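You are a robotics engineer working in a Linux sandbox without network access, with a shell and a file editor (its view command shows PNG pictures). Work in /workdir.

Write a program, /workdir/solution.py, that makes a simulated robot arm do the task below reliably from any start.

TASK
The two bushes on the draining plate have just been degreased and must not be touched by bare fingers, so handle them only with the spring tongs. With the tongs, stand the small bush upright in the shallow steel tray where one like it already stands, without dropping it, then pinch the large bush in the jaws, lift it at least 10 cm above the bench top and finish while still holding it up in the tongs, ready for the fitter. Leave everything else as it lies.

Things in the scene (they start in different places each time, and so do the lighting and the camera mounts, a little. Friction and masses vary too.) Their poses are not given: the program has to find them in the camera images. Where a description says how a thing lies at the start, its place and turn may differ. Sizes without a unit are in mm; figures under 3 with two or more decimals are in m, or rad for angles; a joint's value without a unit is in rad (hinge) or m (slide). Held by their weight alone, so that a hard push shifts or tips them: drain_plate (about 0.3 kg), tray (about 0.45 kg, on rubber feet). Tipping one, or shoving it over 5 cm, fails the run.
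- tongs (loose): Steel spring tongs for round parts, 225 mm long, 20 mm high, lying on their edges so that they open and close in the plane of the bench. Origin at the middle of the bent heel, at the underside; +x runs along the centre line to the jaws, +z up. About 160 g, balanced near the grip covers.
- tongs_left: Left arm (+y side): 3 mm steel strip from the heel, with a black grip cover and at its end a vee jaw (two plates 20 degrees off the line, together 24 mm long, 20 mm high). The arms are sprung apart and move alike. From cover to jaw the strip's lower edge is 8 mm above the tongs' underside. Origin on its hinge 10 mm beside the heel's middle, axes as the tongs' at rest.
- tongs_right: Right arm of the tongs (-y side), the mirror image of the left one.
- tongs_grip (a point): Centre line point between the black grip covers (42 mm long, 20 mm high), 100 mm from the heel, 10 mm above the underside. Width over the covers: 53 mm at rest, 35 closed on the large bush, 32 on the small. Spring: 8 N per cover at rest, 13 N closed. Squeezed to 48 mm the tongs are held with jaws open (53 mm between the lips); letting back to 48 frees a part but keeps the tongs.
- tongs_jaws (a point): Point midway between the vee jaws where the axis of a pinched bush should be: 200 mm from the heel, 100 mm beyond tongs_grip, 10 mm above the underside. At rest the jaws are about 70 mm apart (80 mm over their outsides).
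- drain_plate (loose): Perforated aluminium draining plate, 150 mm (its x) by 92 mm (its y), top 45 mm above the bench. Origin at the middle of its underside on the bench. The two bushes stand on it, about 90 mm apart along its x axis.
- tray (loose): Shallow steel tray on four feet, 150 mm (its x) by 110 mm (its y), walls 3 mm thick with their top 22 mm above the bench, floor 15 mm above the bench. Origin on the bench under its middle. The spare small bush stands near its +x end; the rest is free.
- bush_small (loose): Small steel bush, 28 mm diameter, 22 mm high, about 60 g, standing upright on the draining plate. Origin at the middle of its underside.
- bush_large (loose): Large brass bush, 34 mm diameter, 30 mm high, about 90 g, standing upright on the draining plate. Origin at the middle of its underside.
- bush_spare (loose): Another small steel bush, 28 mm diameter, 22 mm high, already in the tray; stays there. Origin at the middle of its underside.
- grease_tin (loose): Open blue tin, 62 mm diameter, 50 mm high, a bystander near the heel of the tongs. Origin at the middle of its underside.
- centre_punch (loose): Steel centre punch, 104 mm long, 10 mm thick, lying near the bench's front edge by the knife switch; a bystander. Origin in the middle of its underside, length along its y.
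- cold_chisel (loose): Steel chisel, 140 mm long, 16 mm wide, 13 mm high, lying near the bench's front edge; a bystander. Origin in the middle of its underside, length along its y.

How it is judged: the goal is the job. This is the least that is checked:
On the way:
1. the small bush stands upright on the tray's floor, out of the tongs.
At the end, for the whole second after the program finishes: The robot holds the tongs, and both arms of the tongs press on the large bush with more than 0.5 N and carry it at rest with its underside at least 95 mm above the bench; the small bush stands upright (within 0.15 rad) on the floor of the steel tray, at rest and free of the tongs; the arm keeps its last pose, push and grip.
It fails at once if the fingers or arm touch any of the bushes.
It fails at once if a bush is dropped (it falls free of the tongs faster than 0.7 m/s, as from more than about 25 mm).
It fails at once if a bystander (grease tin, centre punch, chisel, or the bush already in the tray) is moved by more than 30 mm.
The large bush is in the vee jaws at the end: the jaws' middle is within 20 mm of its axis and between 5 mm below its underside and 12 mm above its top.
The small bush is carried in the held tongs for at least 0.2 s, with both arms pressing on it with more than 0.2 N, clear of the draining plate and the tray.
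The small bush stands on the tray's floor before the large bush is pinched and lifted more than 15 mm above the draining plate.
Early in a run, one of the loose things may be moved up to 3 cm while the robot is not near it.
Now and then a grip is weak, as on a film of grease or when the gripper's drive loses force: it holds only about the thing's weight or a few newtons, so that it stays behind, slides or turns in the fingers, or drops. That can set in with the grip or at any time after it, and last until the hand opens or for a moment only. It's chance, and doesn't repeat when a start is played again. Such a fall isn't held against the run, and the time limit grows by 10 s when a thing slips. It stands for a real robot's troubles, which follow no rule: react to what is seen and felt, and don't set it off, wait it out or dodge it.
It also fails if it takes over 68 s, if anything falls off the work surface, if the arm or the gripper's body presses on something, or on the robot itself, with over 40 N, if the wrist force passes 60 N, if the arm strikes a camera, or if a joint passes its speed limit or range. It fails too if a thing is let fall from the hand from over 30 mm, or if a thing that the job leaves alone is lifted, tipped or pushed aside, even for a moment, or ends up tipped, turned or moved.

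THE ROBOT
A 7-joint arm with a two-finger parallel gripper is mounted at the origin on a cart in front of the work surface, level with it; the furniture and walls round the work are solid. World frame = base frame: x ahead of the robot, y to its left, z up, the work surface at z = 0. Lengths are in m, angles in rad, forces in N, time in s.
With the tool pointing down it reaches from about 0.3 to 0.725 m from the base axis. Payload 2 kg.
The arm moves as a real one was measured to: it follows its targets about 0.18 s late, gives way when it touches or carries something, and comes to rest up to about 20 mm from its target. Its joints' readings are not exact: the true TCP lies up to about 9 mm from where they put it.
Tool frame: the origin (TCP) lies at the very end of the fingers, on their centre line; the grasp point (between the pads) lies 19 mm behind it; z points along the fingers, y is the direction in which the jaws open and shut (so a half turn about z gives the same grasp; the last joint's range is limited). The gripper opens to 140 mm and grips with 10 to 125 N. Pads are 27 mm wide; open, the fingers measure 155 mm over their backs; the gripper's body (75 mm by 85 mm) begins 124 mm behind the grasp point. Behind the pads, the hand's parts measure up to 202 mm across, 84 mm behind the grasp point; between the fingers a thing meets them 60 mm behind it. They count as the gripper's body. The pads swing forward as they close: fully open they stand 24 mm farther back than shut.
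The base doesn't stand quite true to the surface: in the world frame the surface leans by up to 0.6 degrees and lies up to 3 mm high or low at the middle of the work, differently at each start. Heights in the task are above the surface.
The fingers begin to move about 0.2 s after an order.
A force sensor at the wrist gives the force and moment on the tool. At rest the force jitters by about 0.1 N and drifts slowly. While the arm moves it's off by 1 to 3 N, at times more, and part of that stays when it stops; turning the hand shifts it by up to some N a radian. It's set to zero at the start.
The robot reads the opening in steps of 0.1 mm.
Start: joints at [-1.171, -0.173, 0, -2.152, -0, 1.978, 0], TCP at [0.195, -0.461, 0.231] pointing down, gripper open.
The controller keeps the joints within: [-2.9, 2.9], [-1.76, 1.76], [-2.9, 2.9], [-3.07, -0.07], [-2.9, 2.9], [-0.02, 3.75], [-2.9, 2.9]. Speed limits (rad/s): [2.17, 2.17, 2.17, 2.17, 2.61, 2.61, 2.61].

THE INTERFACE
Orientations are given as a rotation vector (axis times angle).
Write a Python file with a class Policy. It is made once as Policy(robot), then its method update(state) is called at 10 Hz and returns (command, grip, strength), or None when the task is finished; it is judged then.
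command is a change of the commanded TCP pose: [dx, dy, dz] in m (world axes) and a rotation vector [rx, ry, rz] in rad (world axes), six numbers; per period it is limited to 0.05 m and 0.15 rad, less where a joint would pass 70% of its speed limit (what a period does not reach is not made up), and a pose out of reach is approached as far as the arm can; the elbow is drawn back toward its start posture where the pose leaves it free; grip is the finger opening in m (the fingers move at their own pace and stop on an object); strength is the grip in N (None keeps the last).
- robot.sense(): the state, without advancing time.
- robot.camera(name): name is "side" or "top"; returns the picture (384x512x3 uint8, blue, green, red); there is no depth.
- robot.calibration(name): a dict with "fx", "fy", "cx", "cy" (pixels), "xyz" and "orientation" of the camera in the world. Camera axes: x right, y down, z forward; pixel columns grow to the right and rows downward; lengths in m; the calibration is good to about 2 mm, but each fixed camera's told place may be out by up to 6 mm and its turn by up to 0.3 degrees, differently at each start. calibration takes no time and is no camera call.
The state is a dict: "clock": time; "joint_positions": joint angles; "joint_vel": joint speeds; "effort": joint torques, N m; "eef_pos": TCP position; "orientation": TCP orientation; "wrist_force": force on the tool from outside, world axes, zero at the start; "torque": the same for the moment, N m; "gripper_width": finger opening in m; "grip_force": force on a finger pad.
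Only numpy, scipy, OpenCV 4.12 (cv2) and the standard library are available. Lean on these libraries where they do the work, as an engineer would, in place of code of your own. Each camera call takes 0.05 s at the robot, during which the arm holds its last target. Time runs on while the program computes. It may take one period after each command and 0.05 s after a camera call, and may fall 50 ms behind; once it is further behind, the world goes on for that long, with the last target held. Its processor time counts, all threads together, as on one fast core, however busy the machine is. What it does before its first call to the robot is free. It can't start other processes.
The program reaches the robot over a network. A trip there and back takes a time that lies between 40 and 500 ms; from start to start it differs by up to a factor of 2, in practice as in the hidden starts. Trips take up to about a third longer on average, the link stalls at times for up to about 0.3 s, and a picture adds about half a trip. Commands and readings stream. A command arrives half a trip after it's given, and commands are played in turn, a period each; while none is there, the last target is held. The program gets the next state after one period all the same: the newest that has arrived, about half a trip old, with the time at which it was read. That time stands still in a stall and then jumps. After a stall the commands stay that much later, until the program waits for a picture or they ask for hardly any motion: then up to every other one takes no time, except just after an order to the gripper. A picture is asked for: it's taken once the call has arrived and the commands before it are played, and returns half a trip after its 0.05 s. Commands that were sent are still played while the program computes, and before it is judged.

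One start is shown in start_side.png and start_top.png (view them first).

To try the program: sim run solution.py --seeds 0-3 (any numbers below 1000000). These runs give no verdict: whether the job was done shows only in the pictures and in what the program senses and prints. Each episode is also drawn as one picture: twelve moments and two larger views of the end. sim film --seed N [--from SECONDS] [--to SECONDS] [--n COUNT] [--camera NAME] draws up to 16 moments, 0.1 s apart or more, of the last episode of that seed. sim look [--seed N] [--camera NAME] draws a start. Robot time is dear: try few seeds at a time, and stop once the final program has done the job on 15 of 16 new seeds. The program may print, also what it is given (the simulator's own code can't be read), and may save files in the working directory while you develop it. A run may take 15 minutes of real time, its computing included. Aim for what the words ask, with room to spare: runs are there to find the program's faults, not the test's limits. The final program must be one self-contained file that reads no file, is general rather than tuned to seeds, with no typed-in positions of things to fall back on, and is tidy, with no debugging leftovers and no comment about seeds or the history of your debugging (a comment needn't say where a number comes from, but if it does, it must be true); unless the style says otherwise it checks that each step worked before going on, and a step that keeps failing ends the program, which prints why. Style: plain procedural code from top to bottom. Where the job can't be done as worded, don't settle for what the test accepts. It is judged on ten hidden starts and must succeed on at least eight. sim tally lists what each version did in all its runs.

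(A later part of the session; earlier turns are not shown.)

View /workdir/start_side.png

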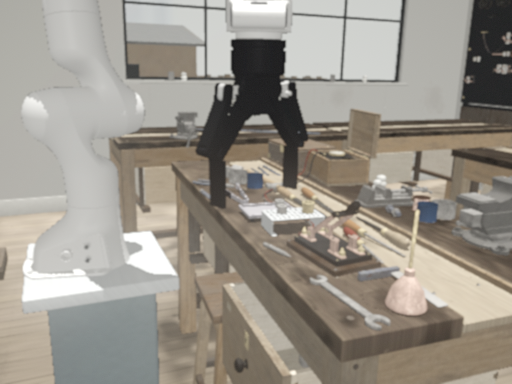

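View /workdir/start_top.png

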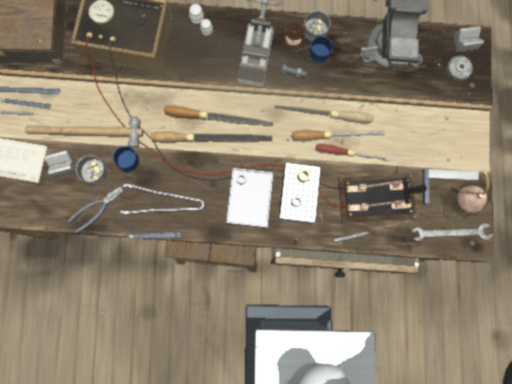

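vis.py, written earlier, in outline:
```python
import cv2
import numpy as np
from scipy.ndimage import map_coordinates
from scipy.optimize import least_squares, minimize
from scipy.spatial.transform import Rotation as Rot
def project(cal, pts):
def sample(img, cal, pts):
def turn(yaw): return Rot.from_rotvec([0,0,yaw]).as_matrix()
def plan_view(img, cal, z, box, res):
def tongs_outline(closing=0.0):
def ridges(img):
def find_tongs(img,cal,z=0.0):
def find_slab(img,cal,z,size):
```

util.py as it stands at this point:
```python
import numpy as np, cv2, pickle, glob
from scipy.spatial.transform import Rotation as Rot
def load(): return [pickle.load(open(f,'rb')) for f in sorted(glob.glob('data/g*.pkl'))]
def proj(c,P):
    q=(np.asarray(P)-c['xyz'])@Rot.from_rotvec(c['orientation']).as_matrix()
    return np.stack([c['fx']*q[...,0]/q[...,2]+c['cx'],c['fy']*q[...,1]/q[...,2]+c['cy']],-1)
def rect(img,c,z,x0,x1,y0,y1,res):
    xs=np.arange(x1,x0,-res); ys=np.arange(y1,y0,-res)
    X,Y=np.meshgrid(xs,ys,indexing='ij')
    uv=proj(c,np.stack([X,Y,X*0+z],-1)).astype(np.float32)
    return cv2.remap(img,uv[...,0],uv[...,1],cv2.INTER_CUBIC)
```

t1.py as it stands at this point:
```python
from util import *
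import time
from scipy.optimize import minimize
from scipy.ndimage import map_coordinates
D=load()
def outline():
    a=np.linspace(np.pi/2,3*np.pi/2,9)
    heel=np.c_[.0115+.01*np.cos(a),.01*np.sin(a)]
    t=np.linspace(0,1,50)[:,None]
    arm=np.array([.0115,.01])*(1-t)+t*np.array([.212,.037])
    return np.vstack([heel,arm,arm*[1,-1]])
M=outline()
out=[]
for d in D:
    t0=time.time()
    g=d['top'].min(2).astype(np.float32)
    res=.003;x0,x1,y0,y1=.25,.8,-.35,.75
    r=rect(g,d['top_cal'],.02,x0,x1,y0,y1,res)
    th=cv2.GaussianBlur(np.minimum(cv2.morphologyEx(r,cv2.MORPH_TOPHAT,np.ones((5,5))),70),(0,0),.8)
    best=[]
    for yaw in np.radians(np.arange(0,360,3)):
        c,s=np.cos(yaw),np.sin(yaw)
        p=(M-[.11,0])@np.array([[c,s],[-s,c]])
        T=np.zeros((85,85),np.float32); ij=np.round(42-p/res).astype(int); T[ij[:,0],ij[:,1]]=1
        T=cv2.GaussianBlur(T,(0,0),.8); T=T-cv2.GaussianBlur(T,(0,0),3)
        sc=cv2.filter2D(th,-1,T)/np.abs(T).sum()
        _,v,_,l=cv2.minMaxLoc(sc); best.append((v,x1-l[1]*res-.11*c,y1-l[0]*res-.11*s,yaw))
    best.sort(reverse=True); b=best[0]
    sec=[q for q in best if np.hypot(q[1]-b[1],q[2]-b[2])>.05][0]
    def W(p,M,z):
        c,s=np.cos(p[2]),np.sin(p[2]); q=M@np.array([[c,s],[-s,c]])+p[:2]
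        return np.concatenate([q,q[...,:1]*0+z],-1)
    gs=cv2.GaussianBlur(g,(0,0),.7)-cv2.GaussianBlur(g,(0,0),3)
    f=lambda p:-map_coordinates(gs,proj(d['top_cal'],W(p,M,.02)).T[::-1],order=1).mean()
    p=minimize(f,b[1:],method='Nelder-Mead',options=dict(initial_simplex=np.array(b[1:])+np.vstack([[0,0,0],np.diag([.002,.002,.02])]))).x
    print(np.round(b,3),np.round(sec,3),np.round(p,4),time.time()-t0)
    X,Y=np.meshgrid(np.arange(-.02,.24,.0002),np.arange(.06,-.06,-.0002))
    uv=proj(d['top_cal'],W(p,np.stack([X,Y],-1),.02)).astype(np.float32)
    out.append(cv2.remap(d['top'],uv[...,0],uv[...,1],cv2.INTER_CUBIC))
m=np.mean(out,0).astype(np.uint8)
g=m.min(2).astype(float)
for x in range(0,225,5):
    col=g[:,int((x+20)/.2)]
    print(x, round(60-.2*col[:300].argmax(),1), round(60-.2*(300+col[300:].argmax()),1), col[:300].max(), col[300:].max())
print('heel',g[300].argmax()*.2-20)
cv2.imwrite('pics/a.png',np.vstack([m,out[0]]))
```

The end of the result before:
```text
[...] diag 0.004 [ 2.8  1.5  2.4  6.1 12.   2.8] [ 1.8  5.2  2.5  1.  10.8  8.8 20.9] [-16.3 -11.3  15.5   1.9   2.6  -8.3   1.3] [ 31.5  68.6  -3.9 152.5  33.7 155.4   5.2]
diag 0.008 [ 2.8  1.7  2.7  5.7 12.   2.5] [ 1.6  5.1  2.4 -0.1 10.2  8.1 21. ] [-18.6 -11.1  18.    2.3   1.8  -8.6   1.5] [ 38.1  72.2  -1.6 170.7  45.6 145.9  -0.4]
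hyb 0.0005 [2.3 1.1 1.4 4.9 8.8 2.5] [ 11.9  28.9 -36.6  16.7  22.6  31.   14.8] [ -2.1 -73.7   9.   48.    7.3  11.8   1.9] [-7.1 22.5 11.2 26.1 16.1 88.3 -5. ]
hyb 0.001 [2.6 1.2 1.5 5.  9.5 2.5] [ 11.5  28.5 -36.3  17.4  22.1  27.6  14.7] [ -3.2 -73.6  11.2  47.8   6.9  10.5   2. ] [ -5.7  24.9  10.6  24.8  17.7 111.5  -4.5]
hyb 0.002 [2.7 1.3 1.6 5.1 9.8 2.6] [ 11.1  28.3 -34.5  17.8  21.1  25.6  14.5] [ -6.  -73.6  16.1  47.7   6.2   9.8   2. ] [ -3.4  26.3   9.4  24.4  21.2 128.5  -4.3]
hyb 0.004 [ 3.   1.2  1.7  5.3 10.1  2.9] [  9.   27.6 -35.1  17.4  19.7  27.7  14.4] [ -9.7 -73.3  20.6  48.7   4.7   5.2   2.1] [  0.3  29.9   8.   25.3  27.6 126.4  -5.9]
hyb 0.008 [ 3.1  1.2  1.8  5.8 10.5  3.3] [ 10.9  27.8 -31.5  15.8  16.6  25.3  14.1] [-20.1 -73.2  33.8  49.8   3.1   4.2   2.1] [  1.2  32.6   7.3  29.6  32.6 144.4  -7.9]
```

```bash
cd /workdir; cat > t4.py <<'E'
import pickle,glob
from vis import *
log,pics,cal=pickle.load(open(sorted(glob.glob('data/e*.pkl'))[0],'rb'))
f=lambda im:cv2.resize(im,None,fx=8,fy=8,interpolation=cv2.INTER_CUBIC)
a=pics[4][2][140:210,205:300]; b=pics[5][2][150:220,215:310]
print(pics[5][2][170:205:2,250:266:3].reshape(18,-1))
cv2.imwrite('pics/a.png',np.vstack([np.hstack([f(a),f(b)]),np.hstack([f(cv2.absdiff(a,pics[6][2][140:210,205:300])*2),f(cv2.absdiff(b,pics[1][2][150:220,215:310])*2)])]))
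obs=[]
for tag,top,side,st in pics[1:]:
    R=Rot.from_rotvec(st['orientation']).as_matrix(); c=project(cal['top'],st['eef_pos']-R[:,2]*.44)
    g=top.mean(2); m=(g<130).astype(np.uint8); n,lab,S,C=cv2.connectedComponentsWithStats(m,connectivity=4)
    if 0<c[0]<511:
        i=lab[int(c[1]),int(c[0])]; print(tag,c.round(1),C[i].round(2),np.sqrt(S[i,4]/np.pi).round(2),st['clock']); obs.append((st['eef_pos'],R,C[i]))
o=least_squares(lambda p:np.ravel([project(cal['top'],P-R[:,2]*p[2]+[p[0],p[1],0])-C for P,R,C in obs]),[0,0,.44]);print(o.x,o.fun.round(2))
E
python3 t4.py
```

View /workdir/pics/a.png

```text
[[157 169 176 173 185 193  72  79  82  34  33  33 161 179 188 175 196 207]
 [180 199 209 156 160 162  69  68  68  34  33  34 130 132 133 169 177 182]
 [129 126 126 130 133 133  55  54  53  33  31  31 159 180 191 164 176 184]
 [ 90  67  49  86  66  50  39  36  34  42  45  47 179 199 210 189 210 222]
 [ 93  71  54  90  68  51  42  38  36  54  62  66 192 214 225 194 216 227]
 [140 132 125 111  96  84  50  47  44  49  57  64 178 205 221 191 214 226]
 [156 155 153 175 173 168 117 118 115  77  79  80 151 179 197 170 198 215]
 [141 141 139 147 148 147 148 148 146 140 141 138 137 145 149 167 179 186]
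 [118 108  99 135 132 129 149 148 147 149 150 147 147 147 145 149 150 149]
 [130 126 121 100  84  74 137 138 138 149 149 149 144 144 142 142 143 142]
 [141 142 141 117 117 118 112 126 137 132 141 146 125 128 132 104 112 134]
 [128 132 134 141 142 140 135 141 143 116 129 142  90  98 122  97 110 123]
 [102 114 126 136 138 138 149 150 147 121 124 134  94 108 122 116 133 147]
 [105 120 134 114 125 136 148 149 147 121 125 138 101 116 137 103 118 132]
 [111 126 140 107 123 137 145 147 146 125 131 135  91 104 136 103 117 133]
 [109 125 138 108 124 138 121 131 139 112 120 125 101 116 133 104 121 142]
 [121 135 146 141 152 160 151 159 165 140 150 156 114 138 147 119 146 155]
 [179 181 181 161 163 163 174 176 174 155 160 161 122 151 161 120 148 157]]
settle [124.5 155.4] [ 99.02 286.88] 111.76 7.6833
down [138.4 167.6] [254.15 190.9 ] 200.79 11.2083
grip [141.8 169.5] [254.4  190.81] 199.92 16.875
lift [128.8 158.9] [ 95.46 285.14] 108.49 19.8917
over [284.3 182.1] [249.83 175.61] 189.62 24.2083
pitch [217.3 180.1] [251.52 175.9 ] 189.83 27.175
pitch2 [356.7 182.2] [248.07 176.59] 189.6 30.6583
[-0.00105343  0.04160346 -0.1614565 ] [ 65.3  -82.66 -84.18  17.84 -84.06  16.49  70.43 -79.65   6.95  43.79
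  20.79  42.06  -5.6   41.75]
```

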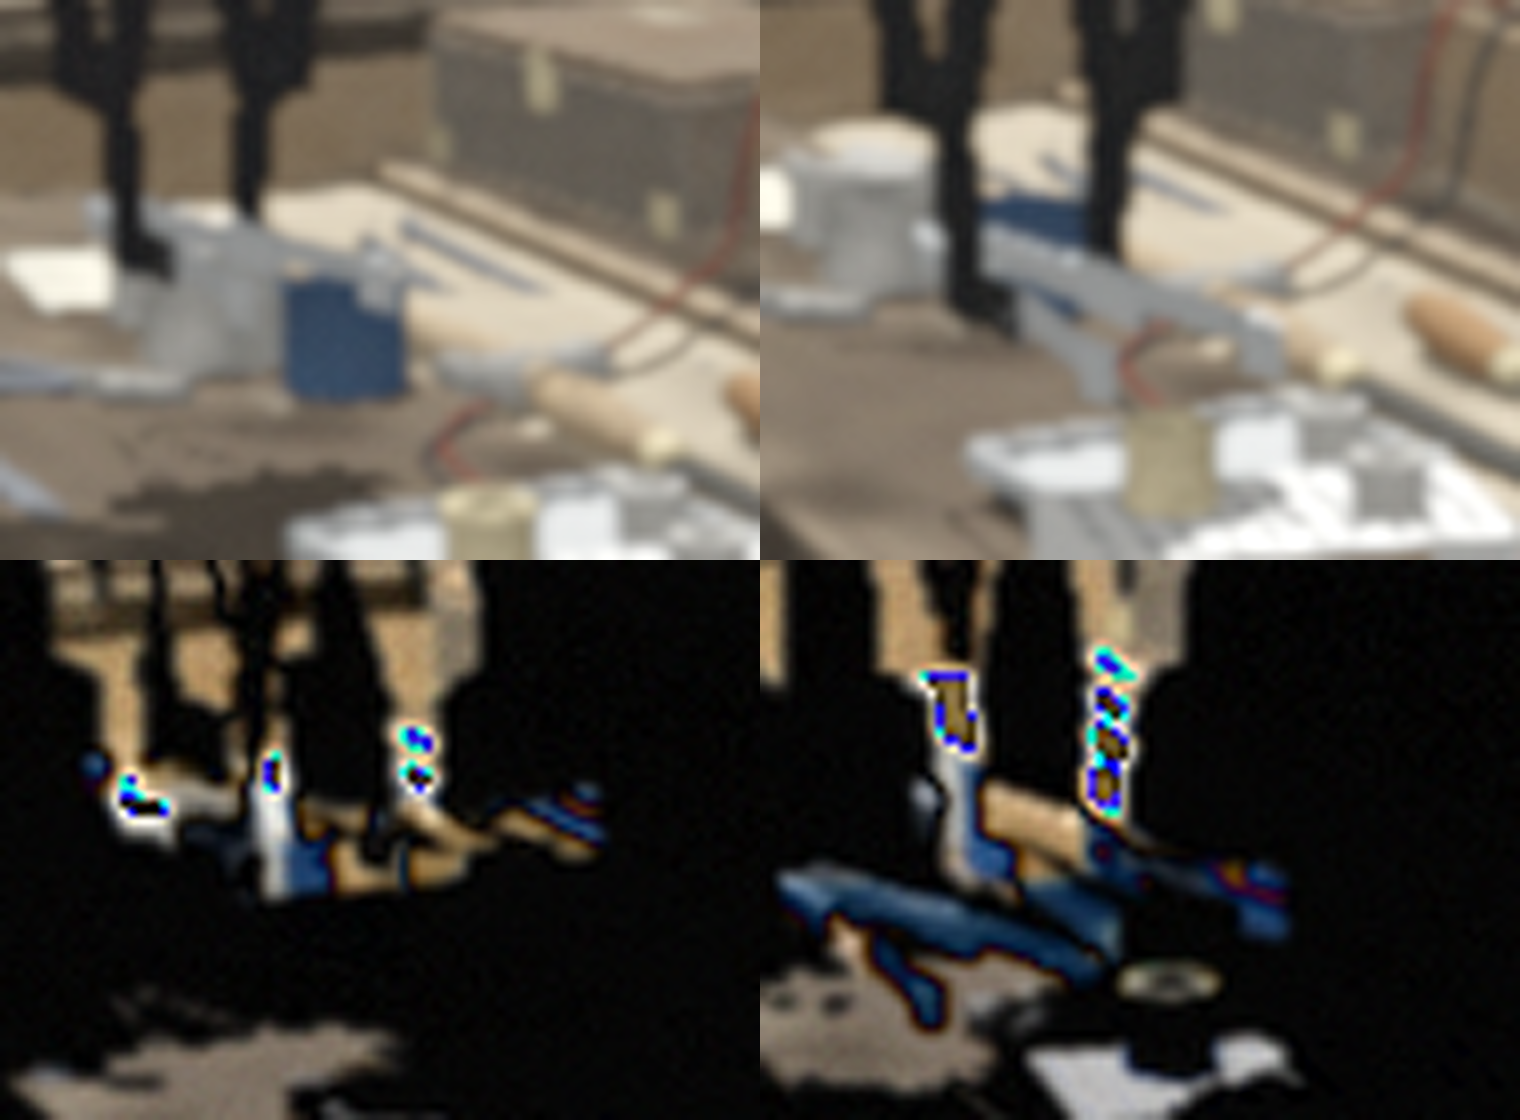

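```bash
cd /workdir; cat > solution.py <<'E'
"""Stand the small bush in the tray with the spring tongs, then hold up the large one.

Things are located in the "scene" frame: x and y as the top camera sees them, z above the bench.
The arm's readings differ from it by arm.shift, which is measured on the dark cap of the wrist
(x, y) and by touching the bench (z). The "hand" frame sits at the TCP, x along the tongs, z up.
A pose is [x, y, z, yaw, pitch] of the hand, in the arm's readings.
"""
from collections import deque
from types import SimpleNamespace

import cv2
import numpy as np
from scipy.ndimage import map_coordinates
from scipy.optimize import least_squares, minimize
from scipy.spatial.transform import Rotation

PLATE_SIZE, PLATE_TOP = np.array([0.150, 0.092]), 0.045
TRAY_SIZE, TRAY_RIM, TRAY_FLOOR = np.array([0.150, 0.110]), 0.022, 0.015
SMALL = SimpleNamespace(name="small bush", radius=0.014, bore=0.008, height=0.022, width=0.032)
LARGE = SimpleNamespace(name="large bush", radius=0.017, bore=0.010, height=0.030, width=0.035)

# The tongs, measured from the middle of the grip covers at their underside.
TONGS_HEIGHT, TO_HEEL, TO_JAWS = 0.020, 0.100, 0.100
ARM_X = np.array([-0.100, 0.021, 0.085, 0.100, 0.112])
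ARM_Y = np.array([0.0108, 0.0240, 0.0360, 0.0374, 0.0355])
HELD_CLOSING = 0.035             # turn of each arm when the tongs are held with open jaws

CAP_HEIGHT, CAP_RADIUS = 0.440, 0.031      # dark disc on top of the wrist
REACH = np.array([[0.28, -0.35], [0.76, 0.72]])
OPEN, HOLD, PINCH, STRENGTH = 0.084, 0.048, 0.026, 40.0
FINGER_SETBACK = 0.007           # fingertips behind the TCP at the OPEN width
TRAVEL_Z = 0.095                 # underside of the tongs, clear of everything on the way
BITE_Z = 0.005                   # underside of the jaws above the underside of a pinched bush
PRESENT_Z = 0.135                # underside of the large bush at the end
LOOK_PITCH = -0.12               # leans the wrist out of the top camera's view of the jaws
LAG, GAIN = 4, 0.18              # periods from order to reading; gain of the integrator
TRIES = 4

FLIP = np.diag([1.0, -1.0, -1.0])
UP = np.array([0.0, 0.0, 1.0])

cv2.setNumThreads(1)


class StepFailed(Exception):
    """A step did not work and can be tried again."""


class BadGrip(StepFailed):
    """The tongs have to be picked up afresh."""


# ---------------------------------------------------------------- geometry

def turn(yaw, pitch=0.0):
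    return Rotation.from_euler("ZY", [yaw, pitch]).as_matrix()


def nearest_angle(angle, to, period=2 * np.pi):
    return to + (angle - to + period / 2) % period - period / 2


def circle(count):
    angles = np.linspace(0, 2 * np.pi, count, endpoint=False)
    return np.c_[np.cos(angles), np.sin(angles), np.zeros(count)]


def grid(half_x, half_y, step):
    x, y = np.meshgrid(np.arange(-half_x, half_x + step / 2, step),
                       np.arange(-half_y, half_y + step / 2, step))
    return np.c_[x.ravel(), y.ravel(), np.zeros(x.size)]


def tongs_arms(x, z, closing=0.0):
    """Points on both arms of the tongs at the stations x: shape (2, len(x), 3)."""
    left = np.c_[x, np.interp(x, ARM_X, ARM_Y) - closing * (x + TO_HEEL), z + 0 * x]
    return np.array([left, left * [1, -1, 1]])


def project(view, points):
    cal = view.cal
    seen = (points - cal["xyz"]) @ Rotation.from_rotvec(cal["orientation"]).as_matrix()
    return seen[..., :2] / seen[..., 2:] * [cal["fx"], cal["fy"]] + [cal["cx"], cal["cy"]] + view.shift


def sample(picture, view, points):
    pixels = project(view, points)
    return map_coordinates(picture, [pixels[..., 1], pixels[..., 0]], order=1, mode="nearest")


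def plan_view(picture, view, z, step):
    """The picture resampled on the level z over REACH; columns run along x, rows along y."""
    x, y = np.meshgrid(*[np.arange(low, high, step) for low, high in REACH.T])
    pixels = project(view, np.dstack([x, y, np.full_like(x, z)])).astype(np.float32)
    return cv2.remap(picture, pixels, None, cv2.INTER_LINEAR)


def climb(score, start, steps):
    """Local maximum of score near start, and its value."""
    simplex = np.vstack([np.zeros(len(steps)), np.eye(len(steps))])
    best = minimize(lambda u: -score(start + u * steps), simplex[0], method="Nelder-Mead",
                    options=dict(initial_simplex=simplex, xatol=0.05, fatol=np.inf))
    return start + best.x * steps, -best.fun


# ---------------------------------------------------------------- top camera

def thin_bright(view):
    """Contrast of thin bright lines: about 1 on the edge of the tongs, in light or shade."""
    level = np.log(view.image.min(axis=2) + 10)
    ridge = cv2.GaussianBlur(level, (0, 0), 0.7) - cv2.GaussianBlur(level, (0, 0), 2.0)
    return np.tanh(ridge / 0.25)


def find_tongs(view):
    """Grip point and yaw of the tongs lying on the bench."""
    heel = circle(24)[6:19] * ARM_Y[0] + [-TO_HEEL, 0, TONGS_HEIGHT]
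    outline = np.vstack([heel, *tongs_arms(np.arange(-0.098, 0.112, 0.003), TONGS_HEIGHT)])
    ridge = thin_bright(view)
    step, pad = 0.004, 32
    plan = np.pad(plan_view(cv2.GaussianBlur(ridge, (0, 0), 0.8), view, TONGS_HEIGHT, step), pad)
    rows, columns = np.array(plan.shape) - 2 * pad
    candidates = []
    for yaw in np.radians(np.arange(0, 360, 3)):
        offsets = np.rint(outline[::3] @ turn(yaw).T / step).astype(int) + pad
        votes = sum(plan[j:j + rows, i:i + columns] for i, j, _ in offsets)
        _, best, _, cell = cv2.minMaxLoc(votes)
        candidates.append((best, *(REACH[0] + step * np.array(cell)), yaw))
    pose, score = climb(lambda p: sample(ridge, view, outline @ turn(p[2]).T + [p[0], p[1], 0]).mean(),
                        np.array(max(candidates)[1:]), np.array([0.002, 0.002, 0.02]))
    if score < 0.4:
        raise StepFailed("the tongs are not to be seen lying on the bench")
    return np.array([pose[0], pose[1], 0.0]), pose[2]


def find_jaws(view, jaws, hand):
    """Offset (along, across) of the held jaws from where they are expected, and the match."""
    ridge = thin_bright(view)
    stations = np.arange(0.060, 0.128, 0.002)
    weights = np.select([stations < 0.095, stations < ARM_X[-1]], [0.5, 1.0], -0.7)
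    weights /= 2 * weights[weights > 0].sum()

    def match(offsets, closing):
        points = tongs_arms(stations, TONGS_HEIGHT, closing) - [TO_JAWS, 0, 0] + offsets[:, None, None]
        return (sample(ridge, view, jaws + points @ hand.T) * weights).sum(axis=(1, 2))

    offsets = grid(0.030, 0.012, 0.0015)
    start = offsets[match(offsets, HELD_CLOSING).argmax()]
    best, score = climb(lambda p: match(np.array([[p[0], p[1], 0]]), p[2])[0],
                        np.r_[start[:2], HELD_CLOSING], np.array([0.001, 0.001, 0.004]))
    return best[:2], score


def find_cap(view, expected):
    """Scene position of the wrist's cap, by fitting a circle to its dark-to-light edge."""
    grey = view.image.mean(axis=2)
    rim = circle(36)

    def edge(centres):
        outside = sample(grey, view, centres[:, None] + rim * (CAP_RADIUS + 0.0015))
        inside = sample(grey, view, centres[:, None] + rim * (CAP_RADIUS - 0.0015))
        return (outside - inside).mean(axis=1)

    centres = expected + grid(0.030, 0.030, 0.0015)
    centres = centres[edge(centres).argmax()] + grid(0.0015, 0.0015, 0.00025)
    contrast = edge(centres)
    if contrast.max() < 20:
        raise StepFailed("the wrist is not to be seen from above")
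    return centres[contrast.argmax()]


def find_slab(view, name, size, z):
    """Centre (at height z) and yaw of the bright grey rectangle of the given size."""
    darkest, brightest = view.image.min(axis=2), view.image.max(axis=2)
    metal = ((darkest > 115) & (darkest > 0.84 * brightest)).astype(np.float32)
    step, border = 0.003, 4
    plan = plan_view(metal, view, z, step)
    side = int(np.hypot(*plan.shape))
    inner = tuple(int(n) | 1 for n in size / step)
    outer = tuple(n + 2 * border for n in inner)
    candidates = []
    for degrees in range(-90, 90, 3):
        warp = cv2.getRotationMatrix2D((plan.shape[1] / 2, plan.shape[0] / 2), degrees, 1)
        warp[:, 2] += (side - np.array(plan.shape[::-1])) / 2
        turned = cv2.warpAffine(plan, warp, (side, side))
        inside = cv2.boxFilter(turned, -1, inner, normalize=False)
        around = cv2.boxFilter(turned, -1, outer, normalize=False) - inside
        _, best, _, cell = cv2.minMaxLoc(inside / np.prod(inner) - around / (np.prod(outer) - np.prod(inner)))
        candidates.append((best, *(REACH[0] + step * (cv2.invertAffineTransform(warp) @ [*cell, 1])), degrees))
    score, x, y, degrees = max(candidates)
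    if score < 0.55:
        raise StepFailed(f"the {name} is not to be seen")
    return SimpleNamespace(centre=np.array([x, y, z]), yaw=np.radians(degrees), size=size, score=score)


def spots_on(slab, z, margin):
    spots = grid(*(slab.size / 2 - margin), 0.0015) @ turn(slab.yaw).T + slab.centre
    spots[:, 2] = z
    return spots


def find_ring(view, bush, spots):
    """The spot at which the bush most likely stands upright, and the match.

    Its top is an evenly lit ring that differs from what lies just inside and just outside it,
    be that bright metal or shadow, and is a little darker than the metal around.
    """
    level = np.log(view.image[..., 0] + 10)
    rim = circle(24)

    def match(feet):
        face, outside, inside, around = (
            sample(level, view, feet[:, None] + bush.height * UP + rim * radius) for radius in
            ((bush.radius + bush.bore) / 2, bush.radius + 0.003, bush.bore - 0.003, bush.radius + 0.005))
        shade = face.mean(axis=1, keepdims=True)
        darker = np.quantile(around, 0.75, axis=1) - shade[:, 0]
        return (np.sqrt(np.abs(outside - shade).clip(0, 0.25)).mean(axis=1)
                + 0.5 * np.sqrt(np.abs(inside - shade).clip(0, 0.25)).mean(axis=1)
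                - 1.5 * np.sqrt(np.abs(face - shade).mean(axis=1)) + 2.5 * darker.clip(0, 0.08))

    spots = spots[match(spots).argmax()] + grid(0.002, 0.002, 0.0004)
    scores = match(spots)
    return spots[scores.argmax()], scores.max()


def brassiness(image):
    """Greenish yellow, which sets brass apart from steel and from the redder wood."""
    blue, green, red = cv2.split(image)
    return (2 * green - blue - red) / (green + 20)


def find_large(view, plate):
    spots = spots_on(plate, PLATE_TOP, 0.010)
    face = LARGE.height * UP + circle(12) * (LARGE.radius + LARGE.bore) / 2
    colour = sample(brassiness(view.image), view, spots[:, None] + face).mean(axis=1)
    return find_ring(view, LARGE, spots[colour.argmax()] + grid(0.005, 0.005, 0.001))


def away_from(spots, place, distance):
    return spots[np.linalg.norm((spots - place)[:, :2], axis=1) > distance]


# ---------------------------------------------------------------- side camera

def best_overlay(evidence, view, faces, reach, surround):
    """Pixel shift that lays the outline of the convex faces on the evidence, and the match."""
    zoom = 4
    outlines = [project(view, face) for face in faces]
    corner = np.floor(np.vstack(outlines).min(axis=0)) - 4
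    size = (np.ceil(np.vstack(outlines).max(axis=0)) + 5 - corner).astype(int)
    mask = np.zeros(size[::-1] * zoom, np.uint8)
    for outline in outlines:
        cv2.fillConvexPoly(mask, cv2.convexHull(np.rint((outline - corner) * zoom).astype(np.int32)), 1)
    rim = cv2.dilate(mask, np.ones((4 * zoom + 1,) * 2, np.uint8)) - mask
    template = (mask / mask.sum() - surround * rim / rim.sum()).astype(np.float32)
    warp = np.c_[zoom * np.eye(2), zoom * (np.array(reach) - corner)]
    window = cv2.warpAffine(evidence, warp, tuple(int(n) for n in zoom * (size + 2 * np.array(reach))))
    _, score, _, cell = cv2.minMaxLoc(cv2.matchTemplate(window, template, cv2.TM_CCORR))
    return np.array(cell) / zoom - reach, score


def find_brass(view, foot):
    """Pixel offset of the large bush from where it is expected in the side view, and the match."""
    rim = foot + circle(24) * LARGE.radius
    return best_overlay(brassiness(view.image), view, [np.vstack([rim, rim + LARGE.height * UP])], (10, 10), 1.0)


def find_jaws_height(view, background, jaws, hand):
    """How much higher than expected the held jaws are in the side view, and the match."""
    changed = np.abs(view.image - background).max(axis=2)
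    grey = view.image.mean(axis=2)
    unlike_steel = 2 * np.ptp(view.image, axis=2) + np.maximum(np.abs(grey - 150) - 35, 0)
    evidence = (np.minimum(changed, 30) - np.minimum(unlike_steel, 30)) / 30
    faces = []
    for start, end, bottom in ((0.030, 0.088, 0.008), (0.088, 0.100, 0.0), (0.100, 0.112, 0.0)):
        edges = [tongs_arms(np.array([start, end]), z, HELD_CLOSING) for z in (bottom, TONGS_HEIGHT)]
        for face in np.concatenate(edges, axis=1) - [TO_JAWS, 0, 0]:
            faces.append(jaws + np.vstack([face + [0, 0.0015, 0], face - [0, 0.0015, 0]]) @ hand.T)
    offset, score = best_overlay(evidence, view, faces, (5, 8), 0.5)
    rows_per_metre = (project(view, jaws + 0.01 * UP) - project(view, jaws))[1] / 0.01
    return offset[1] / rows_per_metre, score


# ---------------------------------------------------------------- arm

def hand_axes(arm):
    return Rotation.from_rotvec(arm.state["orientation"]).as_matrix() @ FLIP


def pose_error(arm, pose):
    rotation = Rotation.from_matrix(turn(*pose[3:]) @ hand_axes(arm).T).as_rotvec()
    return np.r_[pose[:3] - arm.state["eef_pos"], rotation]


def jaws_position(arm):
    """Scene position of the underside of the jaws."""
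    return arm.state["eef_pos"] - arm.shift + hand_axes(arm) @ arm.lever


def jaws_pose(arm, place, yaw, pitch=0.0):
    """Pose that puts the underside of the jaws at a place in the scene."""
    return np.r_[place + arm.shift - turn(yaw, pitch) @ arm.lever, yaw, pitch]


def tick(arm, trim=True):
    """One period. While the arm moves slowly, an integrator trims out its friction and sag."""
    arm.trail.append(arm.pose.copy())
    travel = np.ptp(arm.trail, axis=0)
    if trim and arm.fresh and travel[:3].max() < 0.025 and travel[3:].max() < 0.05:
        arm.trim += GAIN * pose_error(arm, arm.trail[-1 - LAG])
        arm.trim = arm.trim.clip(-arm.trim_limit, arm.trim_limit)
    position = arm.pose[:3] + arm.trim[:3]
    rotation = Rotation.from_rotvec(arm.trim[3:]) * Rotation.from_matrix(turn(*arm.pose[3:]) @ FLIP)
    command = np.r_[position - arm.sent[0], (rotation * arm.sent[1].inv()).as_rotvec()]
    arm.sent = position, rotation
    state = yield command, arm.grip, STRENGTH
    arm.fresh, arm.state = state["clock"] > arm.state["clock"], state


def wait(arm, seconds, trim=True):
    for _ in range(round(seconds * 10)):
        yield from tick(arm, trim)


def move(arm, pose, speed=0.25):
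    """Straight, smooth move with the given mean speed."""
    start, change = arm.pose, pose - arm.pose
    seconds = 0.3 + max(np.linalg.norm(change[:3]) / speed, np.abs(change[3:]).max() / 0.9)
    for u in np.linspace(0, 1, int(seconds * 10) + 2)[1:]:
        arm.pose = start + change * u * u * (3 - 2 * u)
        yield from tick(arm)


def settle(arm, tolerance):
    """Wait until the hand and the jaws ahead of it are on target."""
    for _ in range(35):
        yield from tick(arm)
        error = pose_error(arm, arm.pose)
        at_jaws = error[:3] + np.cross(error[3:], hand_axes(arm) @ arm.lever)
        if np.linalg.norm(at_jaws) < tolerance and np.linalg.norm(error[3:]) < 8 * tolerance:
            return


def lower(arm, z, speed, force):
    """Go straight down to the reading z. Stops and returns True on meeting the given force."""
    forces = deque([arm.state["wrist_force"][2]], maxlen=8)
    for _ in range(int((arm.pose[2] - z) / speed * 10) + LAG + 1):
        arm.pose = np.r_[arm.pose[:2], max(z, arm.pose[2] - speed / 10), arm.pose[3:]]
        yield from tick(arm)
        if arm.state["wrist_force"][2] - np.median(forces) > force:
            arm.pose[2] = arm.state["eef_pos"][2]
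            arm.trail.extend([arm.pose.copy()] * arm.trail.maxlen)
            return True
        forces.append(arm.state["wrist_force"][2])
    return False


def rise(arm, z, speed=0.10):
    yield from move(arm, np.r_[arm.pose[:2], max(z, arm.pose[2]), arm.pose[3:]], speed)


def set_grip(arm, width, seconds):
    for arm.grip in np.linspace(arm.grip, width, round(seconds * 10) + 1)[1:]:
        yield from tick(arm, trim=False)
    yield from wait(arm, 0.5, trim=False)


def take_picture(arm, name):
    image = arm.robot.camera(name).astype(np.float32)
    arm.state = arm.robot.sense()
    return SimpleNamespace(image=image, cal=arm.robot.calibration(name), shift=np.zeros(2))


def locate_hand(arm, top):
    reading = arm.state["eef_pos"] + CAP_HEIGHT * hand_axes(arm)[:, 2]
    arm.shift = reading - find_cap(top, reading - arm.shift)


def check_tongs(arm):
    if arm.state["grip_force"] < 5:
        raise BadGrip("the fingers no longer squeeze the tongs")


def check_pinch(arm, bush):
    check_tongs(arm)
    if not -0.002 < arm.state["gripper_width"] - bush.width < 0.004:
        raise StepFailed(f"the {bush.name} is not seated in the jaws")


# ---------------------------------------------------------------- steps of the job

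def look_at_bench(arm, scene):
    top = take_picture(arm, "top")
    scene.plate = find_slab(top, "draining plate", PLATE_SIZE, PLATE_TOP)
    scene.tray = find_slab(top, "tray", TRAY_SIZE, TRAY_RIM)
    towards = scene.plate.centre - scene.tray.centre
    scene.heading = nearest_angle(scene.tray.yaw + np.pi / 2, np.arctan2(towards[1], towards[0]), np.pi)
    return top


def pick_up_tongs(arm, scene):
    arm.grip, arm.lever = OPEN, np.zeros(3)
    scene.background = take_picture(arm, "side").image
    yield from move(arm, np.r_[scene.plate.centre[:2], 0.20, arm.pose[3], 0.0], 0.30)
    place, yaw = find_tongs(take_picture(arm, "top"))
    yaw = nearest_angle(yaw, np.arctan2(place[1], place[0]))
    scene.rest = np.r_[place, yaw]
    yield from move(arm, jaws_pose(arm, place + 0.060 * UP, yaw))
    yield from wait(arm, 0.5)
    locate_hand(arm, take_picture(arm, "top"))
    yield from move(arm, jaws_pose(arm, place + 0.026 * UP, yaw), 0.06)
    yield from settle(arm, 0.003)
    if not (yield from lower(arm, -0.030, 0.022, 2.5)):
        raise StepFailed("the fingers did not find the bench")
    arm.shift[2] = arm.pose[2] + FINGER_SETBACK
    arm.pose[2] += FINGER_SETBACK
    arm.trim[2] += 0.004
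    yield from set_grip(arm, HOLD, 0.8)
    check_tongs(arm)
    arm.lever = hand_axes(arm).T @ (turn(yaw)[:, 0] * TO_JAWS + (arm.shift[2] - arm.state["eef_pos"][2]) * UP)
    yield from rise(arm, arm.shift[2] + TRAVEL_Z - 0.015)
    check_tongs(arm)


def survey(arm, scene):
    """Hold the jaws over the bare bench beside the tray and find them and everything else."""
    place = np.r_[(scene.tray.centre - 0.105 * turn(scene.heading)[:, 0])[:2], TRAVEL_Z]
    yield from move(arm, jaws_pose(arm, place, scene.heading, LOOK_PITCH), 0.20)
    yield from wait(arm, 0.5)
    check_tongs(arm)
    side = take_picture(arm, "side")
    top = look_at_bench(arm, scene)
    locate_hand(arm, top)
    scene.large, score = find_large(top, scene.plate)
    scene.side_shift, _ = find_brass(side, scene.large)
    side.shift = scene.side_shift
    higher, score = find_jaws_height(side, scene.background, jaws_position(arm), hand_axes(arm))
    arm.lever[2] += higher
    offset, score = find_jaws(top, jaws_position(arm), hand_axes(arm))
    arm.lever[:2] += offset
    scene.background = side.image
    return top


def pinch(arm, scene, bush, foot, yaw):
    hover = np.r_[foot[:2], TRAVEL_Z]
    yield from move(arm, jaws_pose(arm, hover, yaw), 0.20)
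    yield from wait(arm, 0.6)
    check_tongs(arm)
    locate_hand(arm, take_picture(arm, "top"))
    side = take_picture(arm, "side")
    side.shift = scene.side_shift
    higher, score = find_jaws_height(side, scene.background, jaws_position(arm), hand_axes(arm))
    arm.lever[2] += higher
    yield from move(arm, jaws_pose(arm, foot + (bush.height + 0.006) * UP, yaw), 0.04)
    yield from settle(arm, 0.002)
    if (yield from lower(arm, jaws_pose(arm, foot + BITE_Z * UP, yaw)[2], 0.025, 1.5)):
        raise StepFailed(f"the jaws met something on the way down round the {bush.name}")
    yield from settle(arm, 0.0015)
    yield from set_grip(arm, PINCH, 1.0)
    check_pinch(arm, bush)
    return jaws_position(arm)[2] - foot[2]


def free_spot(top, tray):
    """Middle of the free part of the tray's floor."""
    spare, score = find_ring(top, SMALL, spots_on(tray, TRAY_FLOOR, 0.017))
    axis = turn(tray.yaw)[:, 0]
    along = (spare - tray.centre) @ axis
    middle = np.sign(along) * (abs(along) - SMALL.radius - TRAY_SIZE[0] / 2 + 0.003) / 2
    return np.r_[(tray.centre + middle * axis)[:2], TRAY_FLOOR]


def move_small_bush(arm, scene):
    top = yield from survey(arm, scene)
    foot, score = find_ring(top, SMALL, away_from(spots_on(scene.plate, PLATE_TOP, 0.012), scene.large, 0.040))
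    spot = free_spot(top, scene.tray)
    apart = scene.large - foot
    yaw = nearest_angle(np.arctan2(apart[1], apart[0]) + np.pi / 2, scene.heading, np.pi)
    yaw = np.clip(yaw, scene.heading - 0.3, scene.heading + 0.3)
    bite = yield from pinch(arm, scene, SMALL, foot, yaw)
    yield from rise(arm, arm.pose[2] + 0.022, 0.05)
    check_pinch(arm, SMALL)
    over = np.r_[spot[:2], PLATE_TOP + bite + 0.022]
    yield from move(arm, jaws_pose(arm, over, scene.heading), 0.15)
    yield from move(arm, jaws_pose(arm, spot + (bite + 0.012) * UP, scene.heading), 0.06)
    yield from settle(arm, 0.003)
    check_pinch(arm, SMALL)
    if not (yield from lower(arm, arm.pose[2] - 0.026, 0.010, 1.0)):
        raise StepFailed("the small bush did not reach the tray's floor")
    yield from set_grip(arm, HOLD, 0.8)
    yield from rise(arm, arm.pose[2] + 0.055)


def hold_up_large_bush(arm, scene):
    yield from survey(arm, scene)
    bite = yield from pinch(arm, scene, LARGE, scene.large, scene.heading)
    yield from rise(arm, arm.pose[2] + PRESENT_Z - PLATE_TOP, 0.06)
    yield from wait(arm, 1.0)
    check_pinch(arm, LARGE)
    take_picture(arm, "side")


def job(robot):
    state = yield
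    rotation = Rotation.from_rotvec(state["orientation"])
    ahead = rotation.as_matrix()[:, 0]
    pose = np.r_[state["eef_pos"], np.arctan2(ahead[1], ahead[0]), 0.0]
    arm = SimpleNamespace(robot=robot, state=state, fresh=True, pose=pose, sent=(pose[:3], rotation),
                          trail=deque([pose] * (LAG + 2), maxlen=LAG + 2), trim=np.zeros(6),
                          trim_limit=np.repeat([0.025, 0.08], 3), grip=OPEN,
                          shift=np.zeros(3), lever=np.zeros(3))
    scene = SimpleNamespace()
    try:
        look_at_bench(arm, scene)
        yield from pick_up_tongs(arm, scene)
        yield from move_small_bush(arm, scene)
        yield from hold_up_large_bush(arm, scene)
    except StepFailed as failure:
        print("Giving up:", failure)


class Policy:
    def __init__(self, robot):
        self.job = job(robot)
        next(self.job)

    def update(self, state):
        try:
            return self.job.send(state)
        except StopIteration:
            return None
E
cat > t5.py <<'E'
from util import load
from solution import *
import time,pickle,glob
np.set_printoptions(precision=4,suppress=True,linewidth=200)
V=lambda im,c:SimpleNamespace(image=im.astype(np.float32),cal=c,shift=np.zeros(2))
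ims=[]
for d in load():
    top,side=V(d['top'],d['top_cal']),V(d['side'],d['side_cal'])
    t=[time.process_time()]
    tg=find_tongs(top);t.append(time.process_time())
    pl=find_slab(top,'p',PLATE_SIZE,PLATE_TOP);tr=find_slab(top,'t',TRAY_SIZE,TRAY_RIM);t.append(time.process_time())
    L,sl=find_large(top,pl);t.append(time.process_time())
    sp=away_from(spots_on(pl,PLATE_TOP,.012),L,.04)
    S,ss=find_ring(top,SMALL,sp);t.append(time.process_time())
    s2=find_ring(top,SMALL,away_from(sp,S,.02))[1]
    sp=spots_on(tr,TRAY_FLOOR,.017)
    P,ps=find_ring(top,SMALL,sp);p2=find_ring(top,SMALL,away_from(sp,P,.02))[1]
    sh,sb=find_brass(side,L)
    print(tg[0][:2],'%.2f'%tg[1],pl.centre[:2],tr.centre[:2],np.round([pl.score,tr.score,sl,ss,s2,ps,p2,sb],2),sh,np.diff(t).round(2))
    row=[]
    for F,b in((L,LARGE),(S,SMALL),(P,SMALL)):
        g=F+b.height*UP+grid(.03,.03,.0005); uv=project(top,g).reshape(121,121,2).astype(np.float32)
        im=cv2.remap(d['top'],uv,None,cv2.INTER_CUBIC)[:120,:120].copy()
        row.append(cv2.circle(im,(60,60),int(b.radius/.0005),(0,0,255)))
    side.shift=sh
    for F,b in((L,LARGE),(S,SMALL)):
        uv=project(side,F+.012*UP); k=6
        A=np.array([[k,0,60-k*uv[0]],[0,k,60-k*uv[1]]]); im=cv2.warpAffine(d['side'],A,(120,120),flags=cv2.INTER_CUBIC)
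        for zz in(0,b.height):
            cv2.polylines(im,[(project(side,F+zz*UP+circle(30)*b.radius)@A[:,:2].T+A[:,2]).round().astype(np.int32)],True,(0,0,255))
        row.append(im)
    ims.append(np.vstack(row))
cv2.imwrite('pics/a.png',np.hstack(ims))
log,pics,cal=pickle.load(open(sorted(glob.glob('data/e*.pkl'))[0],'rb'))
import solution
obs=[]
for tag,top,side,st in pics[1:]:
    R=Rot=Rotation.from_rotvec(st['orientation']).as_matrix(); v=V(top,cal['top']);g=v.image.mean(2)
    rd=st['eef_pos']-R[:,2]*.44; c=find_cap(v,rd)
    rs=np.arange(.025,.04,.0005); pr=np.array([sample(g,v,c+circle(36)*r).mean() for r in rs])
    print(tag,(rd-c)*1e3,rs[np.gradient(pr).argmax()],np.gradient(pr).max()*6); obs.append((st['eef_pos'],R,project(v,c)))
o=least_squares(lambda p:np.ravel([project(v,P-R[:,2]*p[2]+[p[0],p[1],-.007])-C for P,R,C in obs]),[0,0,.44]);print(o.x,o.fun.round(2))
E
python3 t5.py
```

View /workdir/pics/a.png

```text
[0.4881 0.4185] 4.76 [0.4776 0.0366] [0.5304 0.1875] [0.75 0.79 0.63 0.53 0.27 0.49 0.27 0.08] [-1.75 -0.5 ] [0.17 0.43 0.01 0.03]
[0.5037 0.4194] 4.90 [0.5195 0.0383] [0.5335 0.214 ] [0.81 0.89 0.68 0.58 0.29 0.48 0.29 0.05] [4.5 1.5] [0.16 0.35 0.02 0.03]
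[0.5041 0.4254] 4.64 [0.4772 0.0207] [0.5256 0.1955] [0.78 0.82 0.54 0.55 0.32 0.53 0.33 0.07] [-1.25 -1.  ] [0.14 0.34 0.01 0.03]
[0.5033 0.4257] 5.43 [0.4855 0.007 ] [0.4744 0.225 ] [0.75 0.79 0.49 0.47 0.24 0.39 0.26 0.08] [0. 2.] [0.13 0.35 0.01 0.02]
[0.531  0.4167] 4.71 [0.5125 0.026 ] [0.5154 0.0266] [0.8  0.81 0.52 0.41 0.27 0.43 0.34 0.06] [ 2. -1.] [0.13 0.35 0.01 0.03]
[0.512  0.4511] 5.25 [0.4691 0.018 ] [0.4579 0.2116] [0.82 0.81 0.55 0.52 0.3  0.43 0.28 0.08] [-0.5  -1.25] [0.19 0.48 0.02 0.04]
[0.5046 0.4644] 5.52 [0.4868 0.0591] [0.4914 0.0567] [0.83 0.81 0.47 0.46 0.28 0.48 0.33 0.08] [ 0.25 -2.5 ] [0.18 0.52 0.02 0.05]
[0.4968 0.4445] 5.21 [0.5293 0.0479] [0.4656 0.2296] [0.82 0.88 0.62 0.56 0.27 0.47 0.28 0.05] [-2.5  -1.25] [0.19 0.5  0.02 0.05]
[0.4666 0.426 ] 5.12 [0.4803 0.062 ] [0.4839 0.0597] [0.78 0.79 0.54 0.46 0.29 0.48 0.37 0.05] [1.5  0.75] [0.19 0.52 0.02 0.04]
[0.5024 0.404 ] 4.96 [0.4837 0.0551] [0.4855 0.1876] [0.81 0.87 0.64 0.45 0.27 0.57 0.31 0.06] [-4.    0.25] [0.21 0.52 0.02 0.05]
[0.5301 0.3719] 2.13 [0.5215 0.0319] [0.4629 0.2141] [0.72 0.75 0.66 0.48 0.26 0.46 0.23 0.05] [-1.   -1.75] [0.19 0.51 0.02 0.05]
[0.4659 0.4077] 4.85 [0.5113 0.0311] [0.5133 0.0281] [0.77 0.78 0.54 0.39 0.29 0.4  0.32 0.06] [-2.5 -0.5] [0.19 0.51 0.02 0.04]
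[0.491  0.4315] 5.13 [0.5035 0.061 ] [0.5355 0.2035] [0.79 0.84 0.53 0.5  0.45 0.53 0.46 0.05] [ 1.75 -2.  ] [0.16 0.39 0.01 0.03]
[0.4841 0.4195] 4.98 [0.4936 0.0324] [0.4975 0.0307] [0.75 0.78 0.6  0.43 0.29 0.45 0.36 0.05] [-1.25 -0.5 ] [0.14 0.37 0.01 0.03]
settle [-0.75  5.25  0.  ] 0.03150000000000001 65.35634
down [-0.75  5.25  0.  ] 0.03150000000000001 53.570984
grip [-1.  5.  0.] 0.03150000000000001 58.933548
lift [0.   5.75 0.  ] 0.03150000000000001 63.09986
over [ 0. -0.  0.] 0.03200000000000001 80.938614
pitch [0. 7. 0.] 0.03200000000000001 41.568832
pitch2 [-2.5 -7.   0. ] 0.03150000000000001 47.445534
[ 0.0049 -0.0008  0.4263] [ 0.54  0.44  0.17  0.12  0.18  0.14  0.14 -0.09 -0.29 -0.66 -0.77 -0.66  0.07  0.75]
```

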